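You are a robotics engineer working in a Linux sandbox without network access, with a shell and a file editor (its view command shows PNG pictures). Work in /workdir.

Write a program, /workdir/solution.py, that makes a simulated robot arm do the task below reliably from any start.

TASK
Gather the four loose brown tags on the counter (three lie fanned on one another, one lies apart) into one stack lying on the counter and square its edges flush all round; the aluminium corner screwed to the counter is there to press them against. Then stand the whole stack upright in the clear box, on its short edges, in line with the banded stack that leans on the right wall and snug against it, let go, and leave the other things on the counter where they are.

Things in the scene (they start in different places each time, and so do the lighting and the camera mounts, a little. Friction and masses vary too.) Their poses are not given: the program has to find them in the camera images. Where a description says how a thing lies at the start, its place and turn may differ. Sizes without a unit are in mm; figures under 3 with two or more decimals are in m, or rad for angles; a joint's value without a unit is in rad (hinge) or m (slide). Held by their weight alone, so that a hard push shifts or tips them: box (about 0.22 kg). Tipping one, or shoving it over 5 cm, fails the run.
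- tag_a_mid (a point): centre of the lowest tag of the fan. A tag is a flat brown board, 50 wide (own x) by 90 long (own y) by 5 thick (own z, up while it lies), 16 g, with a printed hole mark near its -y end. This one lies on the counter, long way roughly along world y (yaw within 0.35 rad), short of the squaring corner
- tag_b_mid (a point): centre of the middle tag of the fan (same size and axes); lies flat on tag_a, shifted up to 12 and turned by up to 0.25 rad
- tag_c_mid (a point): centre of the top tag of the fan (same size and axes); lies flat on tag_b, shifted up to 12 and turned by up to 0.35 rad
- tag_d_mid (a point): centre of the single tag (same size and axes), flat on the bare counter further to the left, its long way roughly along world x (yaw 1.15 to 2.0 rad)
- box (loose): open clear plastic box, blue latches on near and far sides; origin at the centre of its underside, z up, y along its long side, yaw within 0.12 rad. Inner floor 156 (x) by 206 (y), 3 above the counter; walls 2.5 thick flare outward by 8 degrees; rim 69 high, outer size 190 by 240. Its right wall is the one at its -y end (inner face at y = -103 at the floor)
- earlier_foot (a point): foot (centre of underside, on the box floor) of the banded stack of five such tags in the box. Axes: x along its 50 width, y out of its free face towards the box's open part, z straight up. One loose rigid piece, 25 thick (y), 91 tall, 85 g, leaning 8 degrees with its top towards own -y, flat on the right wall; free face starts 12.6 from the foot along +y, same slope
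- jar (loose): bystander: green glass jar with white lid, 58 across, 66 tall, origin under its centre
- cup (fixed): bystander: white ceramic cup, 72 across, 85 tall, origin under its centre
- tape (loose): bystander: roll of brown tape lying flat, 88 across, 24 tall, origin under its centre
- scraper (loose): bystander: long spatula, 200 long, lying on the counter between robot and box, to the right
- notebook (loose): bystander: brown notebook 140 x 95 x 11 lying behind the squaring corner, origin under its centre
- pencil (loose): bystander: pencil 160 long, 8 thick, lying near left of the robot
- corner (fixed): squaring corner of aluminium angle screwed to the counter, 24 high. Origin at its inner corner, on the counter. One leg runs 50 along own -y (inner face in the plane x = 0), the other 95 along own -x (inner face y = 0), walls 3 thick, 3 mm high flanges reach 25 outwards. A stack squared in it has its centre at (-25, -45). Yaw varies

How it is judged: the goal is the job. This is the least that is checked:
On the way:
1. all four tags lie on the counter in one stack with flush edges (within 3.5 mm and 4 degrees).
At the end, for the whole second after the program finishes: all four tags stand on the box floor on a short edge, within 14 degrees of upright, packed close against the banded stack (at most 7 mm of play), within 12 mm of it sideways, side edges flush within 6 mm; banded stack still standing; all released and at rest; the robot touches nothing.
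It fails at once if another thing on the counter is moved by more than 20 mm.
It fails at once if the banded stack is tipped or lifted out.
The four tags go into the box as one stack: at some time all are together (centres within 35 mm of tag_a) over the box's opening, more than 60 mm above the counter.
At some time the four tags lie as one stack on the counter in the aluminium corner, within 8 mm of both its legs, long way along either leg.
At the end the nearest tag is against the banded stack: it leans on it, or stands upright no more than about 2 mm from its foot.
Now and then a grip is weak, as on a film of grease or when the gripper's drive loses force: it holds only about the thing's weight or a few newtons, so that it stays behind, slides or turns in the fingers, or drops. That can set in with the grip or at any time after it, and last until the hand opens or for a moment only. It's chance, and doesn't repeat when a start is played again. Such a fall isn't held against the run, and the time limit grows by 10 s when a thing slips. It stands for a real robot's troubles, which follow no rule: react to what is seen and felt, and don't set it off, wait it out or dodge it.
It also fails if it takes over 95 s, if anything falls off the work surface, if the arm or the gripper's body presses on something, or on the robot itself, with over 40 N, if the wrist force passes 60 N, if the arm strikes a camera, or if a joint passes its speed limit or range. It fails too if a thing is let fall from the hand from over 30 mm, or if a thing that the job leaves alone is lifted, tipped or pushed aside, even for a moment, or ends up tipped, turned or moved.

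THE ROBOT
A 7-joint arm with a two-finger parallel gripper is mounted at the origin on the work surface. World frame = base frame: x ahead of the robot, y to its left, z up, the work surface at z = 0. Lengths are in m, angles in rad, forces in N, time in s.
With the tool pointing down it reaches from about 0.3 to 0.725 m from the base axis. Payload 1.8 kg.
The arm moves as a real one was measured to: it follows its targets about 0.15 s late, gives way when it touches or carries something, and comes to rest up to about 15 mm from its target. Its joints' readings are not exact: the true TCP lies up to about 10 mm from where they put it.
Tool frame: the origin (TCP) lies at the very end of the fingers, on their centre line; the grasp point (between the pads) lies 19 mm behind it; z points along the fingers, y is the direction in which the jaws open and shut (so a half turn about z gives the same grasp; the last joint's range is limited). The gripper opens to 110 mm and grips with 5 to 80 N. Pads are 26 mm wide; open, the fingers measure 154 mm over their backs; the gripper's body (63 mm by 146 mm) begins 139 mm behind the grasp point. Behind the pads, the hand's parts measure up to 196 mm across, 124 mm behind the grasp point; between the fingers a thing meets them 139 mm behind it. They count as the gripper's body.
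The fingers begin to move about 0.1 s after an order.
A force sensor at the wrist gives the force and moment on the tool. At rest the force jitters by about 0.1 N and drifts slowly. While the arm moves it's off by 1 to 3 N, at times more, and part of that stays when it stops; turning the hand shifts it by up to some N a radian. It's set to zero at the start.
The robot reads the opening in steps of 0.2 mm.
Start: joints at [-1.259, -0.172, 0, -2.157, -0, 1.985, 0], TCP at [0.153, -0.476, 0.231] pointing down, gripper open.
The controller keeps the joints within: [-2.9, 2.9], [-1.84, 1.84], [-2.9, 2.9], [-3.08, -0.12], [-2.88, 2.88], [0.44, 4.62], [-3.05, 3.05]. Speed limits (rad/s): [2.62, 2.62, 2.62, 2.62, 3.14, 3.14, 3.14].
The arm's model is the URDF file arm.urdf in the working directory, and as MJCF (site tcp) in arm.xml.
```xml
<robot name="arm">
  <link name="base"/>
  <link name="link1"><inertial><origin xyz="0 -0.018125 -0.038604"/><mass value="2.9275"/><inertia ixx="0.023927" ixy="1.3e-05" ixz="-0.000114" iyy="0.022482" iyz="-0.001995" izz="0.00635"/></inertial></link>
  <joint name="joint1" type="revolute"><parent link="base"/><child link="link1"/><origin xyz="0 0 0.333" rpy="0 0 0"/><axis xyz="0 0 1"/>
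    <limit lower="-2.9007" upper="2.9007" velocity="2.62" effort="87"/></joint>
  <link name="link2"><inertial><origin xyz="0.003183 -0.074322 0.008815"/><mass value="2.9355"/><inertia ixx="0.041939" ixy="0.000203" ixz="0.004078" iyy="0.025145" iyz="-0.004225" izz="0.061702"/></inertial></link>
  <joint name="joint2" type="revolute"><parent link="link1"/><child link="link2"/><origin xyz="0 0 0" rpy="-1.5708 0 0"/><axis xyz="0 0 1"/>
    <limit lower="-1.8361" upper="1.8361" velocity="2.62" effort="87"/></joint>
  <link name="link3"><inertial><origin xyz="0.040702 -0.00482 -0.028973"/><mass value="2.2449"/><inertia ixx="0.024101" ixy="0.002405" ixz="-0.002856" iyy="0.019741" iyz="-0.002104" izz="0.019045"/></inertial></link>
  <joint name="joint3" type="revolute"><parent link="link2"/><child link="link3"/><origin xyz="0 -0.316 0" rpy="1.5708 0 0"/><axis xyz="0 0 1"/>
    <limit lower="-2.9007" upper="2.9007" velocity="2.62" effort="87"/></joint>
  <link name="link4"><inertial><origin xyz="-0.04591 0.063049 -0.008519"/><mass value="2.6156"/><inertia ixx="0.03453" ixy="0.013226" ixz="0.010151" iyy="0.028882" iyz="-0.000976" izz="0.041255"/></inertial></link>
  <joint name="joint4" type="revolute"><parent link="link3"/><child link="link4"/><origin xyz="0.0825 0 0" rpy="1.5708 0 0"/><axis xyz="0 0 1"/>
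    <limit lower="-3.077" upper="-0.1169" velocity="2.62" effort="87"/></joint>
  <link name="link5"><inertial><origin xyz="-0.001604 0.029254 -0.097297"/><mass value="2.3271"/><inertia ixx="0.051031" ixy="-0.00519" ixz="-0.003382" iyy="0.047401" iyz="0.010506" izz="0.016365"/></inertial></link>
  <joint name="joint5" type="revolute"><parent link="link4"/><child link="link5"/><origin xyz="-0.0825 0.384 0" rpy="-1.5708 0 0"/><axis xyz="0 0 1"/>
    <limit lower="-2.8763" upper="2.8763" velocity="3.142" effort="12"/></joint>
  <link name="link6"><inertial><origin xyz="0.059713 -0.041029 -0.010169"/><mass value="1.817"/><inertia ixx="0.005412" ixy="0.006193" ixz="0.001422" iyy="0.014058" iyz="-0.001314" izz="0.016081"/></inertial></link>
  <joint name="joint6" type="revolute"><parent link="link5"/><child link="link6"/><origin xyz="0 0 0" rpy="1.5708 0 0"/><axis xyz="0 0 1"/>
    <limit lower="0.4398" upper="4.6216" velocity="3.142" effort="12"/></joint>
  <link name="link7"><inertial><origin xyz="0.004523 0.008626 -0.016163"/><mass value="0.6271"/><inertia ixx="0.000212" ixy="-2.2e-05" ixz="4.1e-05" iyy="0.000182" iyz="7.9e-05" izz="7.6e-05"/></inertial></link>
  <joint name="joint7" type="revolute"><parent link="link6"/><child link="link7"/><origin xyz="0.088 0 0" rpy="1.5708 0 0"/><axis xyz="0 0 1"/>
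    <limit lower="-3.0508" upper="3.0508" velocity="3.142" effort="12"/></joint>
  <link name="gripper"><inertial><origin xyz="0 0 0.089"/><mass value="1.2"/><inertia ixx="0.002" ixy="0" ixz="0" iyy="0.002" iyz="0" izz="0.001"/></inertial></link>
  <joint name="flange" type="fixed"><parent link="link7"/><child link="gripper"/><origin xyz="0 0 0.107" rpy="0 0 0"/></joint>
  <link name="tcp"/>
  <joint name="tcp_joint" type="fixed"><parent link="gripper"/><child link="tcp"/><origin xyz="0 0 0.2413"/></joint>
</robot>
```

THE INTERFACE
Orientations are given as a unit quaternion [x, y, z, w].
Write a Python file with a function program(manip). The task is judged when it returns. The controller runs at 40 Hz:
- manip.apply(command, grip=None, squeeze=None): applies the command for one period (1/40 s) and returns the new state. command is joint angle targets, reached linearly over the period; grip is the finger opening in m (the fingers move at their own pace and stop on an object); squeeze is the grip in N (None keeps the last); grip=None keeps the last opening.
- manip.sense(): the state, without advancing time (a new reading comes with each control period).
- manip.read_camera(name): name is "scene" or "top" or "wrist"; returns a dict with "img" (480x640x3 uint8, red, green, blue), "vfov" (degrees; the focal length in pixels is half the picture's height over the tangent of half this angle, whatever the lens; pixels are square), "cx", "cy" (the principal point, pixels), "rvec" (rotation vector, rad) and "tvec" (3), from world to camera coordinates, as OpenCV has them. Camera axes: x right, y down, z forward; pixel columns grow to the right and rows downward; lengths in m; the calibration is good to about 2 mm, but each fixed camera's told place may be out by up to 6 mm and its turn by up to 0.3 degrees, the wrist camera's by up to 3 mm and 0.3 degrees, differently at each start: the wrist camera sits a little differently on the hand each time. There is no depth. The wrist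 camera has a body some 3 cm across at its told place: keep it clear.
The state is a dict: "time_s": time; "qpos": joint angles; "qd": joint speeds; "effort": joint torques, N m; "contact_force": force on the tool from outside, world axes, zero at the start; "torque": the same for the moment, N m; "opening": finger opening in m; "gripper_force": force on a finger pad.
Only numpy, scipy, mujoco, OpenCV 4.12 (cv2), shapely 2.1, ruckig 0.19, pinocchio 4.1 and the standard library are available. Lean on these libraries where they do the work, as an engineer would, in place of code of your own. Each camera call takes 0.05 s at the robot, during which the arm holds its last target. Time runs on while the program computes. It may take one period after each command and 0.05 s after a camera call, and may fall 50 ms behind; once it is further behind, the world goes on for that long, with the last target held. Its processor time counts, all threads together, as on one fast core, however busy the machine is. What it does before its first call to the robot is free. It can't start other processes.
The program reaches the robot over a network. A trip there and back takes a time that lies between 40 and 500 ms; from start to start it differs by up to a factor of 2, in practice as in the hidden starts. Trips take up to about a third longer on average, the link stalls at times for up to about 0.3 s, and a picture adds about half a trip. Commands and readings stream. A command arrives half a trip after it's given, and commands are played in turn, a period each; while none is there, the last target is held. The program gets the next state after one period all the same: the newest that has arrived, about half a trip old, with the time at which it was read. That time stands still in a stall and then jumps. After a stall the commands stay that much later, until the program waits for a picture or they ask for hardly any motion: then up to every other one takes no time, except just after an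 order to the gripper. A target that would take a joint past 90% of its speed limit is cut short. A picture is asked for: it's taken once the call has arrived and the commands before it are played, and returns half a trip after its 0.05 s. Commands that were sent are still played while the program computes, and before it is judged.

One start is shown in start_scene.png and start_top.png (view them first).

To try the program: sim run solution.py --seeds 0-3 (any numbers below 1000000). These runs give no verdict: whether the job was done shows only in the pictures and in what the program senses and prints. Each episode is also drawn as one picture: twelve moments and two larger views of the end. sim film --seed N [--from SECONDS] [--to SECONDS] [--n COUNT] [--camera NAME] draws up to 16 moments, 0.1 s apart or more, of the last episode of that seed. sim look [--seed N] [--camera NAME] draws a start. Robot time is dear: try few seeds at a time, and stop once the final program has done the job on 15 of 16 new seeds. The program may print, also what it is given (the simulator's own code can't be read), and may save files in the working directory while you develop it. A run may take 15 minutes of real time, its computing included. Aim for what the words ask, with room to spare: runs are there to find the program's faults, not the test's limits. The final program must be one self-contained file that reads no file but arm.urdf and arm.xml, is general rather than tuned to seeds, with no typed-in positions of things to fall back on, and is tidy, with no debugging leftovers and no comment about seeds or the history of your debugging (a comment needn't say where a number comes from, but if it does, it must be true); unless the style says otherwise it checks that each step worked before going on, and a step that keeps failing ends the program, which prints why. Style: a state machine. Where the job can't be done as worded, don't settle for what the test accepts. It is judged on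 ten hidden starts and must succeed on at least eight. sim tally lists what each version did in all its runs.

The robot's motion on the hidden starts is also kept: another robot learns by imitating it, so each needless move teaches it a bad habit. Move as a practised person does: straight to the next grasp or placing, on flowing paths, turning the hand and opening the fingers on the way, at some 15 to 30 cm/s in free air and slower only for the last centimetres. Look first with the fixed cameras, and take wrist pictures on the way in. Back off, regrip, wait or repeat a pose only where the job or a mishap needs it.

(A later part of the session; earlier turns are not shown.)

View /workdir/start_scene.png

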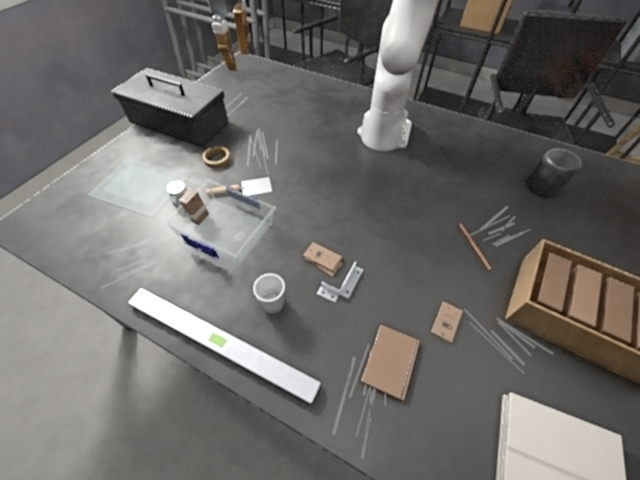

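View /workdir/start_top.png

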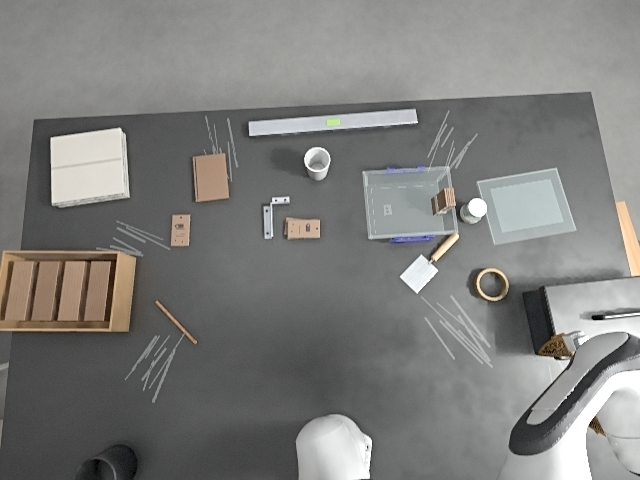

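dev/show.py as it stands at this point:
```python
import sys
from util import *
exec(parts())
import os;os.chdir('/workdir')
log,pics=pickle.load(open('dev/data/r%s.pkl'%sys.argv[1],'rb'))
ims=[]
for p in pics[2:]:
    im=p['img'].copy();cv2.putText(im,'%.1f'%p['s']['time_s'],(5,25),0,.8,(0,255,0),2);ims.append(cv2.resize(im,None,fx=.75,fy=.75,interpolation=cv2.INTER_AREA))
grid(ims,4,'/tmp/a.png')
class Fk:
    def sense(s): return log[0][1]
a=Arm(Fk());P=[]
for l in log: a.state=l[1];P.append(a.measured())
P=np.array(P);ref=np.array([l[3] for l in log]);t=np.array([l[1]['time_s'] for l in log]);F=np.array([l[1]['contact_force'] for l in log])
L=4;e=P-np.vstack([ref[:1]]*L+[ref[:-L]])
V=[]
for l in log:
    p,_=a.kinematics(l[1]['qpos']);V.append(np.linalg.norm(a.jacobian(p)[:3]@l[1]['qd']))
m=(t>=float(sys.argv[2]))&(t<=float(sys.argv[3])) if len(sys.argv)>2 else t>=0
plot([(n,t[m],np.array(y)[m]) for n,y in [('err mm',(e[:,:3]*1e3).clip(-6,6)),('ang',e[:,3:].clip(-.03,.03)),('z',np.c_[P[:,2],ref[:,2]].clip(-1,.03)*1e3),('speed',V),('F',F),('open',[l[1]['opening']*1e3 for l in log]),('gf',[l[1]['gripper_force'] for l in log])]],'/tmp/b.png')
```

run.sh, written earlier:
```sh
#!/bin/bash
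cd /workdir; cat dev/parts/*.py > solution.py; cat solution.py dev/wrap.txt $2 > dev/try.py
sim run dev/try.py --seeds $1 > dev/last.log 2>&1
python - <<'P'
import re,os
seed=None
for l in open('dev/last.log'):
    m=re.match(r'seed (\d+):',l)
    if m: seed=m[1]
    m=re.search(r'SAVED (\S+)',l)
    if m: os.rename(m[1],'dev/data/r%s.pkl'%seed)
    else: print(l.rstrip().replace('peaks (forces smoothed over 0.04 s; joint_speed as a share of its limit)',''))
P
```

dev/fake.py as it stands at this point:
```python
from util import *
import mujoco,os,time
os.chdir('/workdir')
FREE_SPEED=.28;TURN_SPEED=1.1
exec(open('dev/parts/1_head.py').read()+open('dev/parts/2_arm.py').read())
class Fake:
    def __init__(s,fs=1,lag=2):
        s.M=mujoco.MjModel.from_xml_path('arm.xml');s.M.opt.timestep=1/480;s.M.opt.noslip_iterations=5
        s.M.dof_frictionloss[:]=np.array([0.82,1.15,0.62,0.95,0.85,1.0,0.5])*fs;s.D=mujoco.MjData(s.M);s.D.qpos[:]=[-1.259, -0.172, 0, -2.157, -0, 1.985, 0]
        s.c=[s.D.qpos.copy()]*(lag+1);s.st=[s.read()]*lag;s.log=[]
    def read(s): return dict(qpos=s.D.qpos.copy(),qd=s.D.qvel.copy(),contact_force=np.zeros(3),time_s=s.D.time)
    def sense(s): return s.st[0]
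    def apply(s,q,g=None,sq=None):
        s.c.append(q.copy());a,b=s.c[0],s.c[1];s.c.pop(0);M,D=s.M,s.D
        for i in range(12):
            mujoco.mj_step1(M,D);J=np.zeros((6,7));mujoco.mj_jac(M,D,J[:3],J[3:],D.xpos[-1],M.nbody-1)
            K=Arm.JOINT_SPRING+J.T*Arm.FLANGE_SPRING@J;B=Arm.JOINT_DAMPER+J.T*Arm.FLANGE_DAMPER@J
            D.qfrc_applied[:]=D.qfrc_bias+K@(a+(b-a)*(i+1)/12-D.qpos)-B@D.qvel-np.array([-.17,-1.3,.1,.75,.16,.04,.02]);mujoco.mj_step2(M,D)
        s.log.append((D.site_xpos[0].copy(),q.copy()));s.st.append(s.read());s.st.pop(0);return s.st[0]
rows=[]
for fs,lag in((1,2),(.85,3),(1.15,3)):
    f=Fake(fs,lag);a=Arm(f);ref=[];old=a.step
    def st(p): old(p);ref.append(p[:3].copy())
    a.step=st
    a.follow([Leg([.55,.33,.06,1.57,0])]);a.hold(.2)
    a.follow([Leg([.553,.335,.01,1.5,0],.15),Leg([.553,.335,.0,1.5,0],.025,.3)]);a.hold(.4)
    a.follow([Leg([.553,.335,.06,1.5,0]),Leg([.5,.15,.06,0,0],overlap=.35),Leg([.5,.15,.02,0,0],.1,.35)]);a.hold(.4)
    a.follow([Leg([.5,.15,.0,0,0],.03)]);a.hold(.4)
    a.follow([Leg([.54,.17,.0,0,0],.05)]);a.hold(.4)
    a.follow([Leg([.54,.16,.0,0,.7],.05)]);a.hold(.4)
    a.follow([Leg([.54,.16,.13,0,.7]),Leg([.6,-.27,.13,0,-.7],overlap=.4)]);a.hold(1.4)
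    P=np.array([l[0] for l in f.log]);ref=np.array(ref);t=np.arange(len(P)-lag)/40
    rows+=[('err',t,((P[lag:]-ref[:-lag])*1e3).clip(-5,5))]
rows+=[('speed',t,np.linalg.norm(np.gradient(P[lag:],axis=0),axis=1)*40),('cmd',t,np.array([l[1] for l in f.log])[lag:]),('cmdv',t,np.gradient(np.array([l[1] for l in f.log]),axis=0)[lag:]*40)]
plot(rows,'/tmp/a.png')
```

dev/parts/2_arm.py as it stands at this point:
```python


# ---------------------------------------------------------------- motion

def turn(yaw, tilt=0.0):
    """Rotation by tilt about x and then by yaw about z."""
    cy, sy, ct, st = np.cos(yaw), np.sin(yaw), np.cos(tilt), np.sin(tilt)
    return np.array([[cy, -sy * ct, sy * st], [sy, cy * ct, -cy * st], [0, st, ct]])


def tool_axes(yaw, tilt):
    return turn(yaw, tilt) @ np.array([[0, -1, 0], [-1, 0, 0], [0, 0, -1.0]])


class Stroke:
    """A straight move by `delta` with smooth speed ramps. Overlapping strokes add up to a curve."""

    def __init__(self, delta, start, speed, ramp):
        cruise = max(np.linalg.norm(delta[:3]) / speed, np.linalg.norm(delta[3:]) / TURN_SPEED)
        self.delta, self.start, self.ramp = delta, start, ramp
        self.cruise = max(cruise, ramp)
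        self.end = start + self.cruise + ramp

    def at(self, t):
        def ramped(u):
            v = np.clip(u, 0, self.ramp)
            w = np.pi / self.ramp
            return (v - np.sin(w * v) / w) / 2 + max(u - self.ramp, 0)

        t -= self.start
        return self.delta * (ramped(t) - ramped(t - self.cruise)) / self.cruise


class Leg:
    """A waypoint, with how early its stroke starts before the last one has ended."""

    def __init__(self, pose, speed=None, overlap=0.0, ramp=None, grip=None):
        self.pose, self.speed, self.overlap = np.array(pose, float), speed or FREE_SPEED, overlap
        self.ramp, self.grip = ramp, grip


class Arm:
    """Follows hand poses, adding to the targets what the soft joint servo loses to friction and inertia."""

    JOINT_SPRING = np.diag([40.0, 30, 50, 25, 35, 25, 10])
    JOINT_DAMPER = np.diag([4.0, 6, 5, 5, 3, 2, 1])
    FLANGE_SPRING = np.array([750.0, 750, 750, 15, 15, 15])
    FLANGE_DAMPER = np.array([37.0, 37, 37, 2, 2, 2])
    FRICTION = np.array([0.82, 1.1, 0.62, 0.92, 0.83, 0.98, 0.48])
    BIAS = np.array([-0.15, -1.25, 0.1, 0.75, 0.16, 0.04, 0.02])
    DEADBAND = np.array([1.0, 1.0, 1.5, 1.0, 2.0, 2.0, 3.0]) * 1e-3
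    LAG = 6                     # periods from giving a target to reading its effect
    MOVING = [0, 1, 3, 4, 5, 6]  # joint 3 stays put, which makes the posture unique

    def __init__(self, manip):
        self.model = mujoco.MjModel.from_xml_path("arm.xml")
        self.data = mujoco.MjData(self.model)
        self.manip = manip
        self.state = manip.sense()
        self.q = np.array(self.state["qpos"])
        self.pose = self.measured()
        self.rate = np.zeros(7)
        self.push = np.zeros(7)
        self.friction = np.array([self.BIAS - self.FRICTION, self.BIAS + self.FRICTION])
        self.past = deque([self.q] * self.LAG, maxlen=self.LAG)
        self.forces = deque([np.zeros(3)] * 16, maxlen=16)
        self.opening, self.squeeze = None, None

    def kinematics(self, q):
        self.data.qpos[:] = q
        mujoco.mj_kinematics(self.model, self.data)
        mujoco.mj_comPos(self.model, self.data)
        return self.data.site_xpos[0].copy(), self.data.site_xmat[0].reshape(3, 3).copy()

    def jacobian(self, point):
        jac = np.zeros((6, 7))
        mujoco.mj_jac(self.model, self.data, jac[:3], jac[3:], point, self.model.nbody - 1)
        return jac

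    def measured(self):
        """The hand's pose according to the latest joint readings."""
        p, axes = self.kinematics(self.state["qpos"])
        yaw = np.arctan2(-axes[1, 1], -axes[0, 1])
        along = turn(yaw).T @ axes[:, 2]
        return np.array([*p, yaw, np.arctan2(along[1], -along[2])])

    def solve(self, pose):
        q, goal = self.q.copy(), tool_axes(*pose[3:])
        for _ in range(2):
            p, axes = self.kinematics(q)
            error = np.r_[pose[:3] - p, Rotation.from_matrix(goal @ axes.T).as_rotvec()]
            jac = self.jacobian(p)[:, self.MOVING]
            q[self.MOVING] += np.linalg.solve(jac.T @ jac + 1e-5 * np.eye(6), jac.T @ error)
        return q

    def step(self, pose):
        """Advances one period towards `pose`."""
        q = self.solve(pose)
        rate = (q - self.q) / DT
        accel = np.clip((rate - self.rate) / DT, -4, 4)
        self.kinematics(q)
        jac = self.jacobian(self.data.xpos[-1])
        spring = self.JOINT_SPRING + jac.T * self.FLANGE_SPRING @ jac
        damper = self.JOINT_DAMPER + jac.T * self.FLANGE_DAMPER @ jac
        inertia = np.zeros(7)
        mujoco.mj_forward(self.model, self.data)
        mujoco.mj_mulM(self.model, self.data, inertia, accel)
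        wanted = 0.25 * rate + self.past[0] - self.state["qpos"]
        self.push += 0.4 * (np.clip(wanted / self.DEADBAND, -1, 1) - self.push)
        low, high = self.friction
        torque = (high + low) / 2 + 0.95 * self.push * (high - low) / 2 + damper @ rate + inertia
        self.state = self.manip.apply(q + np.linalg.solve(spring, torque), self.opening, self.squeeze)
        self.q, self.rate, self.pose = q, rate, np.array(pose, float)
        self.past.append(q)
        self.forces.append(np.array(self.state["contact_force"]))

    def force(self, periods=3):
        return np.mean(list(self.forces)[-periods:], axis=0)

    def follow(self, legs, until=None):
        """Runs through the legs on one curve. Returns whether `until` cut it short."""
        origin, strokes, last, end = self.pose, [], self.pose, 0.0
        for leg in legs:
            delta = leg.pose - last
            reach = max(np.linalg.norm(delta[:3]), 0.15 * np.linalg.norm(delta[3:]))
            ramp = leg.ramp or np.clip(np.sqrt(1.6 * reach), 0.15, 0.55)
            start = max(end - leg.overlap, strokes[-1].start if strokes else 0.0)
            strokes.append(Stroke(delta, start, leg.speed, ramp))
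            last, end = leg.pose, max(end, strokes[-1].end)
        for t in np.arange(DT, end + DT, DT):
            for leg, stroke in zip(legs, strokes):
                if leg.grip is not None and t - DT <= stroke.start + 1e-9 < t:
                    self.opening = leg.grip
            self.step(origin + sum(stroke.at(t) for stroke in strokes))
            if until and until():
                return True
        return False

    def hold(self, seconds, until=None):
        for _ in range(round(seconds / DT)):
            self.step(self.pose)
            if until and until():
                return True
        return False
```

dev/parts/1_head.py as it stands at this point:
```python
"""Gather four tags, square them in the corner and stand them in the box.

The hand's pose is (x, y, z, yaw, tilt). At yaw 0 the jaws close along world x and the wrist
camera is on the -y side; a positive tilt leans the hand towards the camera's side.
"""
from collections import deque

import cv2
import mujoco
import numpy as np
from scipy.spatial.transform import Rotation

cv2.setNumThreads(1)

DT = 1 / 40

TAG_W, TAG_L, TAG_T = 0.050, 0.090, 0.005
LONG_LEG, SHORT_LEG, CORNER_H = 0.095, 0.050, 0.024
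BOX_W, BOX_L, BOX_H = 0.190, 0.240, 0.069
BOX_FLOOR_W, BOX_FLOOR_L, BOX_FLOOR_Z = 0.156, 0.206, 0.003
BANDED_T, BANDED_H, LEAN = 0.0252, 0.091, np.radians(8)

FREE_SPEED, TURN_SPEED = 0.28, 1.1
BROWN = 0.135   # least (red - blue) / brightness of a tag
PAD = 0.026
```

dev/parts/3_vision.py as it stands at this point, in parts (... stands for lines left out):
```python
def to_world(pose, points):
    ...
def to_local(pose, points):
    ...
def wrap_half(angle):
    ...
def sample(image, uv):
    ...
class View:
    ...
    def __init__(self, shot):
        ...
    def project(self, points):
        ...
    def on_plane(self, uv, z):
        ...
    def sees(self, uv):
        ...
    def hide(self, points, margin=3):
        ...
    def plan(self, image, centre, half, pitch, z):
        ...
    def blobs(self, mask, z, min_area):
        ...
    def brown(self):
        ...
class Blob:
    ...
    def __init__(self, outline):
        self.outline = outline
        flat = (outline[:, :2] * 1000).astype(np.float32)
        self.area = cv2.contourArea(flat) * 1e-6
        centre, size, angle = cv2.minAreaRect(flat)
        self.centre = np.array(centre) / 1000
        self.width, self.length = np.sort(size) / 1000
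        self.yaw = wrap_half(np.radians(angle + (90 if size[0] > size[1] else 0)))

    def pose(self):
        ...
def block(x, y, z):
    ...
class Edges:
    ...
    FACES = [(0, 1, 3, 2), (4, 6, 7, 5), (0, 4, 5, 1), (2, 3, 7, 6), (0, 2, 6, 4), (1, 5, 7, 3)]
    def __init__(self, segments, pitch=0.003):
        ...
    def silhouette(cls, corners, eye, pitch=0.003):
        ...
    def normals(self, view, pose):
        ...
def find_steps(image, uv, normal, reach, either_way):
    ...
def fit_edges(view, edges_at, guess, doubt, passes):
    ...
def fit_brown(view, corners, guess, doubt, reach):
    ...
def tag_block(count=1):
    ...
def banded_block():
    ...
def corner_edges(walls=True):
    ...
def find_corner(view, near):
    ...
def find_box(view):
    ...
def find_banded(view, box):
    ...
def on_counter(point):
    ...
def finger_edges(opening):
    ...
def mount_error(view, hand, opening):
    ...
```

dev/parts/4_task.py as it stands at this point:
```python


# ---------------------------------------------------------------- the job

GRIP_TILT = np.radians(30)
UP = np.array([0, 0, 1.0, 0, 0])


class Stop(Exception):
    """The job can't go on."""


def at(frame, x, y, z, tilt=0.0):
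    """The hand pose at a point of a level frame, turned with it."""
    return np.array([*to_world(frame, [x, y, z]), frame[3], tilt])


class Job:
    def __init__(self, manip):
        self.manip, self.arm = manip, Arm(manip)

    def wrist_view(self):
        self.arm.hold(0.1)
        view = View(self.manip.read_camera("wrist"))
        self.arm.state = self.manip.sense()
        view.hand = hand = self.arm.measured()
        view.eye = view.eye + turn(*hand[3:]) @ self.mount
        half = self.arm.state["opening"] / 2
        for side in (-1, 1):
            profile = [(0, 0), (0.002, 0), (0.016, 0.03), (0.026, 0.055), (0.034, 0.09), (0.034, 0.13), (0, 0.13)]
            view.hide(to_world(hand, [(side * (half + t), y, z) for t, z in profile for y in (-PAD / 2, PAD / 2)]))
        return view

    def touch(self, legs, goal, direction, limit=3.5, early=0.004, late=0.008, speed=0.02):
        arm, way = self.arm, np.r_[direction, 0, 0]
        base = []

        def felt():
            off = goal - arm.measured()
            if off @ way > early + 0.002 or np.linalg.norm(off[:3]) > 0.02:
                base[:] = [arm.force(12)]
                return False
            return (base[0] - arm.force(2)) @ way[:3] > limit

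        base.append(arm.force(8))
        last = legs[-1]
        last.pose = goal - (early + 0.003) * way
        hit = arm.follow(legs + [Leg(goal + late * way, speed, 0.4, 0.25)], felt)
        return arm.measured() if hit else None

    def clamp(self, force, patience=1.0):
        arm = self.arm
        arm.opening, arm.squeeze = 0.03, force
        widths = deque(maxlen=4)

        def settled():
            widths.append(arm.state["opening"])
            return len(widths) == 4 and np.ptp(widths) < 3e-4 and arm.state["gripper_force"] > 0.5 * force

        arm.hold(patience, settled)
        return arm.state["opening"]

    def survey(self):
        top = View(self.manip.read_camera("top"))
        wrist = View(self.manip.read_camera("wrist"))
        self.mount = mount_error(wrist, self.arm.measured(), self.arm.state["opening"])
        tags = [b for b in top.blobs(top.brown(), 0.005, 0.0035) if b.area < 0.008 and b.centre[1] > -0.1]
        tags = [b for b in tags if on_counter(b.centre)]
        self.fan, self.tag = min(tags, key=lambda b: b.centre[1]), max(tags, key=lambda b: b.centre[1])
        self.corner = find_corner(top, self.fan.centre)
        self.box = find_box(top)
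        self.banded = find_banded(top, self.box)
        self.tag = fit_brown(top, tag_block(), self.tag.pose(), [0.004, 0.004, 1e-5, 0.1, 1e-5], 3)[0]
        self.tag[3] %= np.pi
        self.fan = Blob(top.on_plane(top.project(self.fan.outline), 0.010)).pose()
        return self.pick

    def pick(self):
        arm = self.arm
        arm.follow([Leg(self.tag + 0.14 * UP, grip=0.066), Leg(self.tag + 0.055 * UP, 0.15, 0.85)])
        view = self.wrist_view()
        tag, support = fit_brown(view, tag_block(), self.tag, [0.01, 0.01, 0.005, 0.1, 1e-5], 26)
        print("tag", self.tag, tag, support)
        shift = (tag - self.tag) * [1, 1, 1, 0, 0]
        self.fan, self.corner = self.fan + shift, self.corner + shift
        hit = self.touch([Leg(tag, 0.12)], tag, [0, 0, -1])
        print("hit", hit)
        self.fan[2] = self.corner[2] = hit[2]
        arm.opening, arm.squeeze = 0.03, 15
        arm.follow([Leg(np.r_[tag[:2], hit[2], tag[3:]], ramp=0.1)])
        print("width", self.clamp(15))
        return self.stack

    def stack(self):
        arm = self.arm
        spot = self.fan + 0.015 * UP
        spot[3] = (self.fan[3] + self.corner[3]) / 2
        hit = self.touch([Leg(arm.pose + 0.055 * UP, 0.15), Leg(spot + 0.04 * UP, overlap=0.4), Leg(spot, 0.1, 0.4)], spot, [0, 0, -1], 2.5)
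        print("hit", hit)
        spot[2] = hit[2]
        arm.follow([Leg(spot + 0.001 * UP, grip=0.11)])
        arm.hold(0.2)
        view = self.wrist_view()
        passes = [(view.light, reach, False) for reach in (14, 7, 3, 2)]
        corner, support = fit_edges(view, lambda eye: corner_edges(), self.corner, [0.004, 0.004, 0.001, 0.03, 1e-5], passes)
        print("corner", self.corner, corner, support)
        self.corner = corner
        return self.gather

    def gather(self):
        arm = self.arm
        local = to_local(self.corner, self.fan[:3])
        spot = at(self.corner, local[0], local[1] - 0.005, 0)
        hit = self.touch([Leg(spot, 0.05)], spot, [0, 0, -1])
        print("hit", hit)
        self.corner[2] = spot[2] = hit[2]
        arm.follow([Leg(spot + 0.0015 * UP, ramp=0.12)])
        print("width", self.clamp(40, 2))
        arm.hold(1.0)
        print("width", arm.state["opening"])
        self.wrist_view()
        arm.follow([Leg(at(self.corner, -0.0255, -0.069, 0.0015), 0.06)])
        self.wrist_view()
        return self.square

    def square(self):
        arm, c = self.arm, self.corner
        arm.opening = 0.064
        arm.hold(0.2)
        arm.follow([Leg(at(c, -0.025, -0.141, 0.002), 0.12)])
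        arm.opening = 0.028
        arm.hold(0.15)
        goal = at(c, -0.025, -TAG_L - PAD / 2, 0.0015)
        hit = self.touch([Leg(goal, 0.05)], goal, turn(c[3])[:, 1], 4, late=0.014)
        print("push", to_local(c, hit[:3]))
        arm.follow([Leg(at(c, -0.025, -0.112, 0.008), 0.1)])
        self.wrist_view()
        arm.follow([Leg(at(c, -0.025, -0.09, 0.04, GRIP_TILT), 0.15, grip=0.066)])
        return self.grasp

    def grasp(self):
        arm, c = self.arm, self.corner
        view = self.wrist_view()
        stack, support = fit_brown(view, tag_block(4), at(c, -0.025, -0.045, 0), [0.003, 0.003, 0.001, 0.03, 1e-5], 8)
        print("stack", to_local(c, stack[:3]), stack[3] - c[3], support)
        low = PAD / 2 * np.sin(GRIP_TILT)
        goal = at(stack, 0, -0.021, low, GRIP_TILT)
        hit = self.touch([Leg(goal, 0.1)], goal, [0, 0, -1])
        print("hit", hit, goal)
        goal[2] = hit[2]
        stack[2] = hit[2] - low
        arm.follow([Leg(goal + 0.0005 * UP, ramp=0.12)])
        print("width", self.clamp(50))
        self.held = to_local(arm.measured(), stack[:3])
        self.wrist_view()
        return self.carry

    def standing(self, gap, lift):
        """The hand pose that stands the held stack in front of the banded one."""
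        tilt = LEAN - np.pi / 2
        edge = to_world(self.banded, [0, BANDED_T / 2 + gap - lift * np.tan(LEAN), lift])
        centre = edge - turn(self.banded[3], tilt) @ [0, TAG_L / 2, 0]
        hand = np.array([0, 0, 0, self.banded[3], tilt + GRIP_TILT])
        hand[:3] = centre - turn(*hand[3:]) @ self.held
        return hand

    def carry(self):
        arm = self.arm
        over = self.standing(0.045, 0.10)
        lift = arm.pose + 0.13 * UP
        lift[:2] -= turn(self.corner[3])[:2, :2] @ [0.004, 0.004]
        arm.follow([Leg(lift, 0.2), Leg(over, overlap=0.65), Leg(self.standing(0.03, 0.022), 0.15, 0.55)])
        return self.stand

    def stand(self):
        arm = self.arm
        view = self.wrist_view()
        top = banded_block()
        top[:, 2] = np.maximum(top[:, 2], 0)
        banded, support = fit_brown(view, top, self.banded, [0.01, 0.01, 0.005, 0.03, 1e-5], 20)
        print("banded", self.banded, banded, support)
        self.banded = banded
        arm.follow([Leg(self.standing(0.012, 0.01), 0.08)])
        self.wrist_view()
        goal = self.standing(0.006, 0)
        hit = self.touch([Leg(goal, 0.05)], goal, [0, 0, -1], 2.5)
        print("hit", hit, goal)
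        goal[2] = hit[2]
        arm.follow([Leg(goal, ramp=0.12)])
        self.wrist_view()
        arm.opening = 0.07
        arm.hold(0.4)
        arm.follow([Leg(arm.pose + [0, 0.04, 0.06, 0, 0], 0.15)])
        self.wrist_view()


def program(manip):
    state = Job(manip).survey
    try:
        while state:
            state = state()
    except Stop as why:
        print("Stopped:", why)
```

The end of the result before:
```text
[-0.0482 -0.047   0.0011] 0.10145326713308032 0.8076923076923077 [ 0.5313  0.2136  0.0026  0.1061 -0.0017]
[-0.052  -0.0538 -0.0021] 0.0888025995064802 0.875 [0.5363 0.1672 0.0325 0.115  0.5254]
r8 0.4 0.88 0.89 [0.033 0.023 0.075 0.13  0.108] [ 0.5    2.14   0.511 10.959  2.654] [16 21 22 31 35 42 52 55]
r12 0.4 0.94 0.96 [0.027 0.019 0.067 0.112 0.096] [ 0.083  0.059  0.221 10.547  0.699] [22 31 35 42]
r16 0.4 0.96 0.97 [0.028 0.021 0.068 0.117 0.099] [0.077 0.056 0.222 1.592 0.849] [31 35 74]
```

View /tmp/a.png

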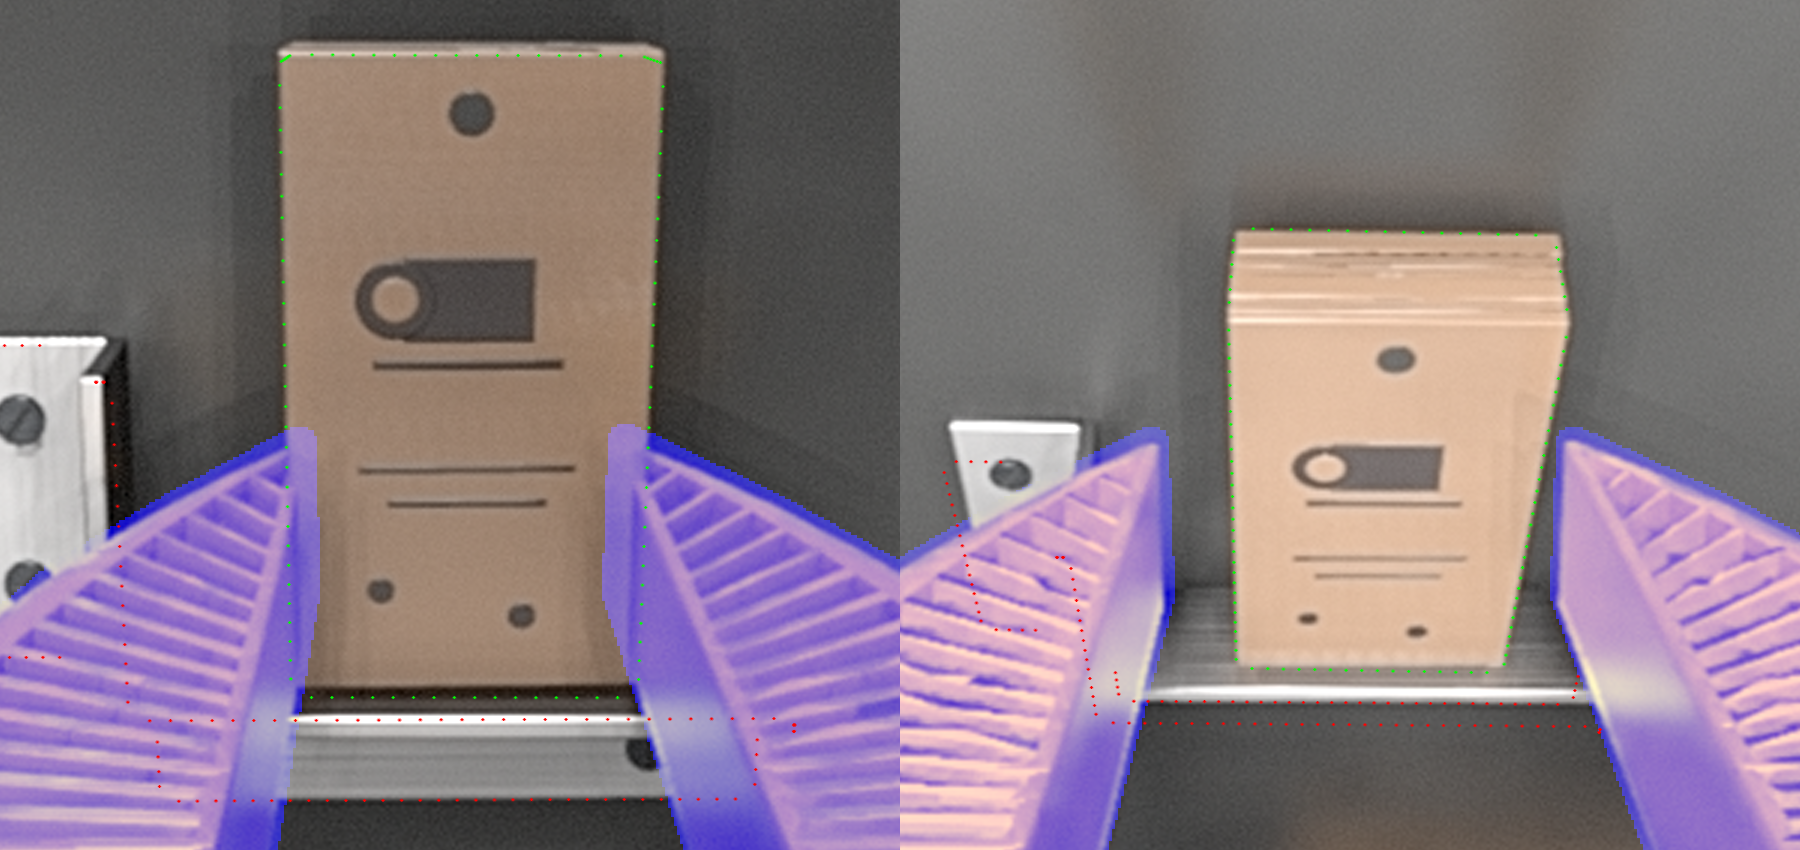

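```bash
cd /workdir/dev; python - <<'E'
p='parts/2_arm.py';s=open(p).read()
s=s.replace('''        q = self.solve(pose)
        rate = (q - self.q) / DT
        accel = np.clip((rate - self.rate) / DT, -4, 4)
        self.kinematics(q)''','''        q, ahead = self.q, self.solve(pose)
        rate = (ahead - self.past[-1]) / (2 * DT)
        accel = np.clip((ahead - 2 * q + self.past[-1]) / DT ** 2, -4, 4)
        self.kinematics(q)''')
s=s.replace("self.q, self.rate, self.pose = q, rate, np.array(pose, float)","self.q, self.pose = ahead, np.array(pose, float)")
s=s.replace("        self.rate = np.zeros(7)\n","")
s=s.replace("LAG = 6 ","LAG = 5 ")
s=s.replace("np.clip(np.sqrt(1.6 * reach), 0.15, 0.55)","np.clip(np.sqrt(3 * reach), 0.15, 0.6)")
s=s.replace("np.linalg.norm(delta[3:]) / TURN_SPEED)","np.linalg.norm(delta[3:] / TURN_SPEED))")
s=s.replace('''    def force(self''','''    def velocity(self):
        tcp = self.kinematics(self.state["qpos"])[0]
        return self.jacobian(tcp)[:3] @ self.state["qd"]

    def force(self''')
open(p,'w').write(s)
p='parts/1_head.py';s=open(p).read()
s=s.replace("FREE_SPEED, TURN_SPEED = 0.28, 1.1","FREE_SPEED = 0.27\nTURN_SPEED = np.array([1.4, 0.9])   # yaw, tilt")
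open(p,'w').write(s)
p='parts/3_vision.py';s=open(p).read()
s=s.replace('''        self.area = cv2.contourArea(flat) * 1e-6
        centre, size, angle = cv2.minAreaRect(flat)
        self.centre = np.array(centre) / 1000
        self.width, self.length = np.sort(size) / 1000
        self.yaw = wrap_half(np.radians(angle + (90 if size[0] > size[1] else 0)))
''','''        self.area = cv2.contourArea(flat) * 1e-6
        m = cv2.moments(cv2.convexHull(flat))
        self.yaw = wrap_half(np.arctan2(2 * m["mu11"], m["mu20"] - m["mu02"]) / 2 + np.pi / 2)
        own = outline @ turn(self.yaw)
        self.centre = (turn(self.yaw) @ (own.min(0) + own.max(0)) / 2)[:2]
        self.width, self.length = np.ptp(own, axis=0)[:2]
''')
open(p,'w').write(s)
p='parts/4_task.py';s=open(p).read()
a=s.index("    def touch(");b=s.index("    def clamp(")
s=s[:a]+'''    def lower(self, legs, goal, limit=3.0, doubt=0.003):
        """Goes through the legs and down to `goal`, slowly at last, until the hand meets something."""
        arm = self.arm
        base = arm.force(8)[2]

        def met():
            nonlocal base
            if np.linalg.norm((arm.pose - goal)[:2]) > 0.005 or arm.pose[2] > goal[2] + doubt:
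                base = arm.force(16)[2]
                return False
            return arm.force(2)[2] - base > limit and arm.velocity()[2] > -0.008

        slow = [Leg(goal + (doubt + 0.004) * UP, 0.12, legs and 0.45 or 0), Leg(goal - (doubt + 0.007) * UP, 0.018, 0.4, 0.25)]
        arm.follow(legs + slow, met) or arm.hold(0.2, met)
        return arm.measured()[2]

'''+s[b:]
a=s.index("    def pick(");b=s.index("    def standing(")
s=s[:a]+'''    def pick(self):
        arm = self.arm
        hover = at(self.tag, 0, GRIP_AHEAD, 0.05)
        arm.follow([Leg(hover + 0.085 * UP, grip=0.066), Leg(hover, 0.12, 1.15)])
        view = self.wrist_view()
        tag, support = fit_brown(view, tag_block(), self.tag, [0.01, 0.01, 0.005, 0.1, 1e-5], 26)
        print("tag", self.tag, tag, support)
        shift = (tag - self.tag) * [1, 1, 1, 1, 0]
        self.fan, self.corner = self.fan + shift, self.corner + shift
        spot = at(tag, 0, GRIP_AHEAD, 0)
        self.fan[2] = self.corner[2] = spot[2] = self.lower([], spot)
        print("hit", spot[2] - tag[2])
        arm.opening, arm.squeeze = 0.03, 20
        arm.follow([Leg(spot, ramp=0.1)])
        print("width", self.clamp(20))
        return self.stack

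    def stack(self):
        arm = self.arm
        spot = at(self.fan, 0, GRIP_AHEAD, 3 * TAG_T)
        z = self.lower([Leg(arm.pose + 0.055 * UP, 0.15), Leg(spot + 0.04 * UP, overlap=0.55)], spot)
        print("hit", z - spot[2])
        spot[2] = z
        arm.follow([Leg(spot + 0.001 * UP, grip=0.08, ramp=0.12)])
        view = self.wrist_view()
        passes = [(view.light, reach, False) for reach in (16, 8, 3, 2)]
        corner, support = fit_edges(view, lambda eye: corner_edges(), self.corner, [0.004, 0.004, 0.0005, 0.03, 1e-5], passes)
        print("corner", self.corner, corner, support)
        self.corner = corner
        self.pile = min(view.blobs(view.brown(), corner[2] + 0.01, 0.002), key=lambda b: np.linalg.norm(b.centre - spot[:2]))
        return self.gather

    def gather(self):
        arm, pile = self.arm, self.pile
        frame = pile.pose() + self.corner[2] * UP
        print("pile", to_local(self.corner, frame[:3]), pile.yaw - self.corner[3], pile.width, pile.length)
        own = to_local(frame, pile.outline)
        rear = own[own[:, 1] < 0, 0]
        spot = at(frame, (rear.min() + rear.max()) / 2, -pile.length / 2 + 0.015, 0)
        arm.opening = min(np.ptp(rear) + 0.024, 0.11)
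        self.corner[2] = spot[2] = self.lower([Leg(spot + (arm.pose[2] - spot[2]) * UP, 0.12)], spot, doubt=0.002)
        print("hit", spot[2] - frame[2])
        arm.follow([Leg(spot + SKIM * UP, ramp=0.1)])
        print("width", self.clamp(60))
        c = self.corner
        reach = pile.length - 0.015

        def slid():
            if to_local(c, arm.pose[:3])[1] > -reach + 0.002:
                arm.squeeze = 5
            return to_local(c, arm.measured()[:3])[1] > PRESS_END - 0.004

        arm.follow([Leg(at(c, -0.047, -reach - 0.008, SKIM), 0.08), Leg(at(c, -0.047, PRESS_END + 0.03, SKIM), 0.03, 0.3, 0.3)], slid)
        print("pressed", to_local(c, arm.measured()[:3]), arm.state["opening"], arm.force())
        arm.follow([Leg(at(c, -0.047, PRESS_END + 0.003, SKIM), 0.08), Leg(at(c, -TAG_W / 2 + 0.003, PRESS_END + 0.003, SKIM), 0.04, 0.35)])
        arm.hold(0.1)
        print("in corner", to_local(c, arm.measured()[:3]), arm.state["opening"], arm.force())
        arm.follow([Leg(at(c, -TAG_W / 2, PRESS_END, SKIM), grip=0.068)])
        view = self.wrist_view()
        stack, support = fit_brown(view, tag_block(4), at(c, -0.025, -0.045, 0), [0.003, 0.003, 0.0005, 0.03, 1e-5], 8)
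        print("stack", to_local(c, stack[:3]), stack[3] - c[3], support)
        self.stack_pose = stack
        return self.grasp

    def grasp(self):
        arm, c = self.arm, self.corner
        arm.follow([Leg(at(c, -0.025, -0.078, 0.028, GRIP_TILT), 0.15)])
        view = self.wrist_view()
        stack, support = fit_brown(view, tag_block(4), self.stack_pose, [0.006, 0.006, 0.005, 0.03, 0.01], 22)
        print("stack", to_local(c, stack[:3]), stack[3:] - c[3:], support)
        stack[4] = 0
        low = PAD / 2 * np.sin(GRIP_TILT)
        goal = at(stack, 0, -0.021, low, GRIP_TILT)
        z = self.lower([], goal)
        print("hit", z - goal[2])
        goal[2] = z
        arm.follow([Leg(goal + 0.0005 * UP, ramp=0.1)])
        print("width", self.clamp(60))
        self.held = to_local(arm.measured(), stack[:3]) * [0, 1, 1]
        return self.carry

'''+s[b:]
a=s.index("        arm.follow([Leg(self.standing(0.012");b=s.index("        self.wrist_view()\n        arm.opening = 0.07")
s=s[:a]+'''        goal = self.standing(0.004, 0)
        z = self.lower([Leg(self.standing(0.004, 0.014), 0.08)], goal, 2.5)
        print("hit", z - goal[2])
        goal[2] = z
        arm.follow([Leg(goal, ramp=0.12)])
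'''+s[b:]
s=s.replace("UP = np","GRIP_AHEAD = 0.010\nSKIM = 0.0015\nPRESS_END = -0.068\nUP = np")
s=s.replace("Leg(over, overlap=0.65), Leg(self.standing(0.03, 0.022), 0.15, 0.55)","Leg(over, overlap=0.75), Leg(self.standing(0.03, 0.022), 0.15, 0.65)")
open(p,'w').write(s)
E
./run.sh 1-3; python show.py 1
```

View /tmp/a.png

View /tmp/b.png

```text
seed 1: ran (28.29 s, 0.07 s of it while the program computed)
  : {'wrist_N': 19.43, 'joint_speed': 0.53}
  printed:
      4.7 tag [ 0.4517  0.4707 -0.      1.6132  0.    ] [ 0.4646  0.46    0.0004  1.6279 -0.    ] 1.0
      5.7 hit 0.022045296935817086
      6.9 width 0.029992
     10.1 hit -0.009673820633675764
     10.4 corner [0.5179 0.2741 0.0224 0.0792 0.    ] [0.5222 0.27   0.0224 0.0931 0.    ] 0.7441860465116279
     10.4 pile [-0.0852 -0.0928  0.    ] -0.09583538959106397 0.06407150698378739 0.09292273520840819
     12.2 hit -0.00856873658948933
     13.4 width 0.029992
     15.1 pressed [-0.0468 -0.0714  0.0022] 0.029992 [ 0.0395 -0.9381  0.8041]
     16.1 in corner [-0.0238 -0.0651  0.002 ] 0.029992 [-0.1137 -0.1433  0.0499]
     16.5 stack [-0.0232 -0.047  -0.0001] 0.016368402673098137 0.3173076923076923
     17.8 stack [-0.0282 -0.0663  0.0121] [-0.0385  0.0031] 0.4807692307692308
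     19.4 hit -0.009935271399350139
     20.6 width 0.029992
     23.7 banded [ 0.536  -0.2282  0.003   0.1072 -0.    ] [ 0.5481 -0.2418 -0.003   0.135  -0.    ] 0.7325581395348837
     24.8 hit 0.006317813820672716
seed 2: ran (27.37 s, 0.07 s of it while the program computed)
  : {'wrist_N': 13.71, 'joint_speed': 0.49}
  printed:
      4.6 tag [0.4228 0.43   0.     1.6901 0.    ] [ 0.4234  0.4271  0.0006  1.7058 -0.    ] 1.0
      5.8 hit 0.0007656041541173101
      6.2 width 0.047433
      9.0 hit -0.0006670483068460104
      9.3 corner [ 0.5947  0.2595  0.0013  0.0325 -0.    ] [0.5909 0.2595 0.0014 0.0491 0.    ] 0.9365079365079365
      9.3 pile [-0.0833 -0.0822  0.    ] 0.061869303154552184 0.0682600625350604 0.10528738220683428
     10.8 hit -0.0008329469417793607
     11.6 width 0.040098
     14.0 pressed [-0.0491 -0.0714  0.0041] 0.049226 [  0.816  -11.2982   3.1928]
     15.1 in corner [-0.0295 -0.0661  0.0041] 0.049389 [-2.5463 -0.1707  3.1841]
     15.5 stack [-0.0289 -0.0436 -0.0004] 0.0033474771030337913 0.6808510638297872
     17.0 stack [-0.0318 -0.0418 -0.006 ] [0.0085 0.0076] 0.8269230769230769
     18.2 hit 0.0015350176814602472
     18.8 width 0.044825000000000004
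     22.0 banded [ 0.6524 -0.1872  0.003  -0.0944  0.    ] [ 0.6527 -0.1804  0.0053 -0.0863  0.    ] 0.32967032967032966
     23.7 hit -0.00878106460203143
seed 3: ran (24.87 s, 0.07 s of it while the program computed)
  : {'wrist_N': 11.07, 'joint_speed': 0.49}
  printed:
      4.5 tag [ 0.5002  0.3933 -0.      1.5502 -0.    ] [ 0.5067  0.3949  0.001   1.5667 -0.    ] 1.0
      5.7 hit 0.0005301342100779039
      6.0 width 0.047433
      8.3 hit 0.00021736226517447832
      8.7 corner [ 0.5978  0.2285  0.0015 -0.0161 -0.    ] [0.5941 0.2287 0.0016 0.008  0.    ] 0.9322033898305084
      8.7 pile [-0.0664 -0.0938  0.    ] 0.15017248623087817 0.06416168390622934 0.10556904226085434
      9.9 hit -0.00013551149077656744
     10.5 width 0.04727
     12.7 pressed [-0.0509 -0.0718  0.0028] 0.049389 [ -1.668  -10.4696   3.2101]
     13.8 in corner [-0.0287 -0.0673  0.0034] 0.049552 [-2.1895 -1.2367  2.2882]
     14.2 stack [-0.0283 -0.0447 -0.    ] -0.030808769176702246 0.7311827956989247
     15.5 stack [-0.0309 -0.0468 -0.0033] [-0.035   0.0035] 0.7692307692307693
     16.6 hit 0.0005176731261776661
     17.1 width 0.045151000000000004
     20.3 banded [ 0.5456 -0.2739  0.003   0.0208 -0.    ] [ 0.5489 -0.2567  0.0072  0.0363 -0.    ] 0.3902439024390244
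     21.5 hit -0.007156846451906396
seed 1 drawn, picture: /workdir/pics/film_28_1.png
seed 2 drawn, picture: /workdir/pics/film_28_2.png
seed 3 drawn, picture: /workdir/pics/film_28_3.png
3 run
```

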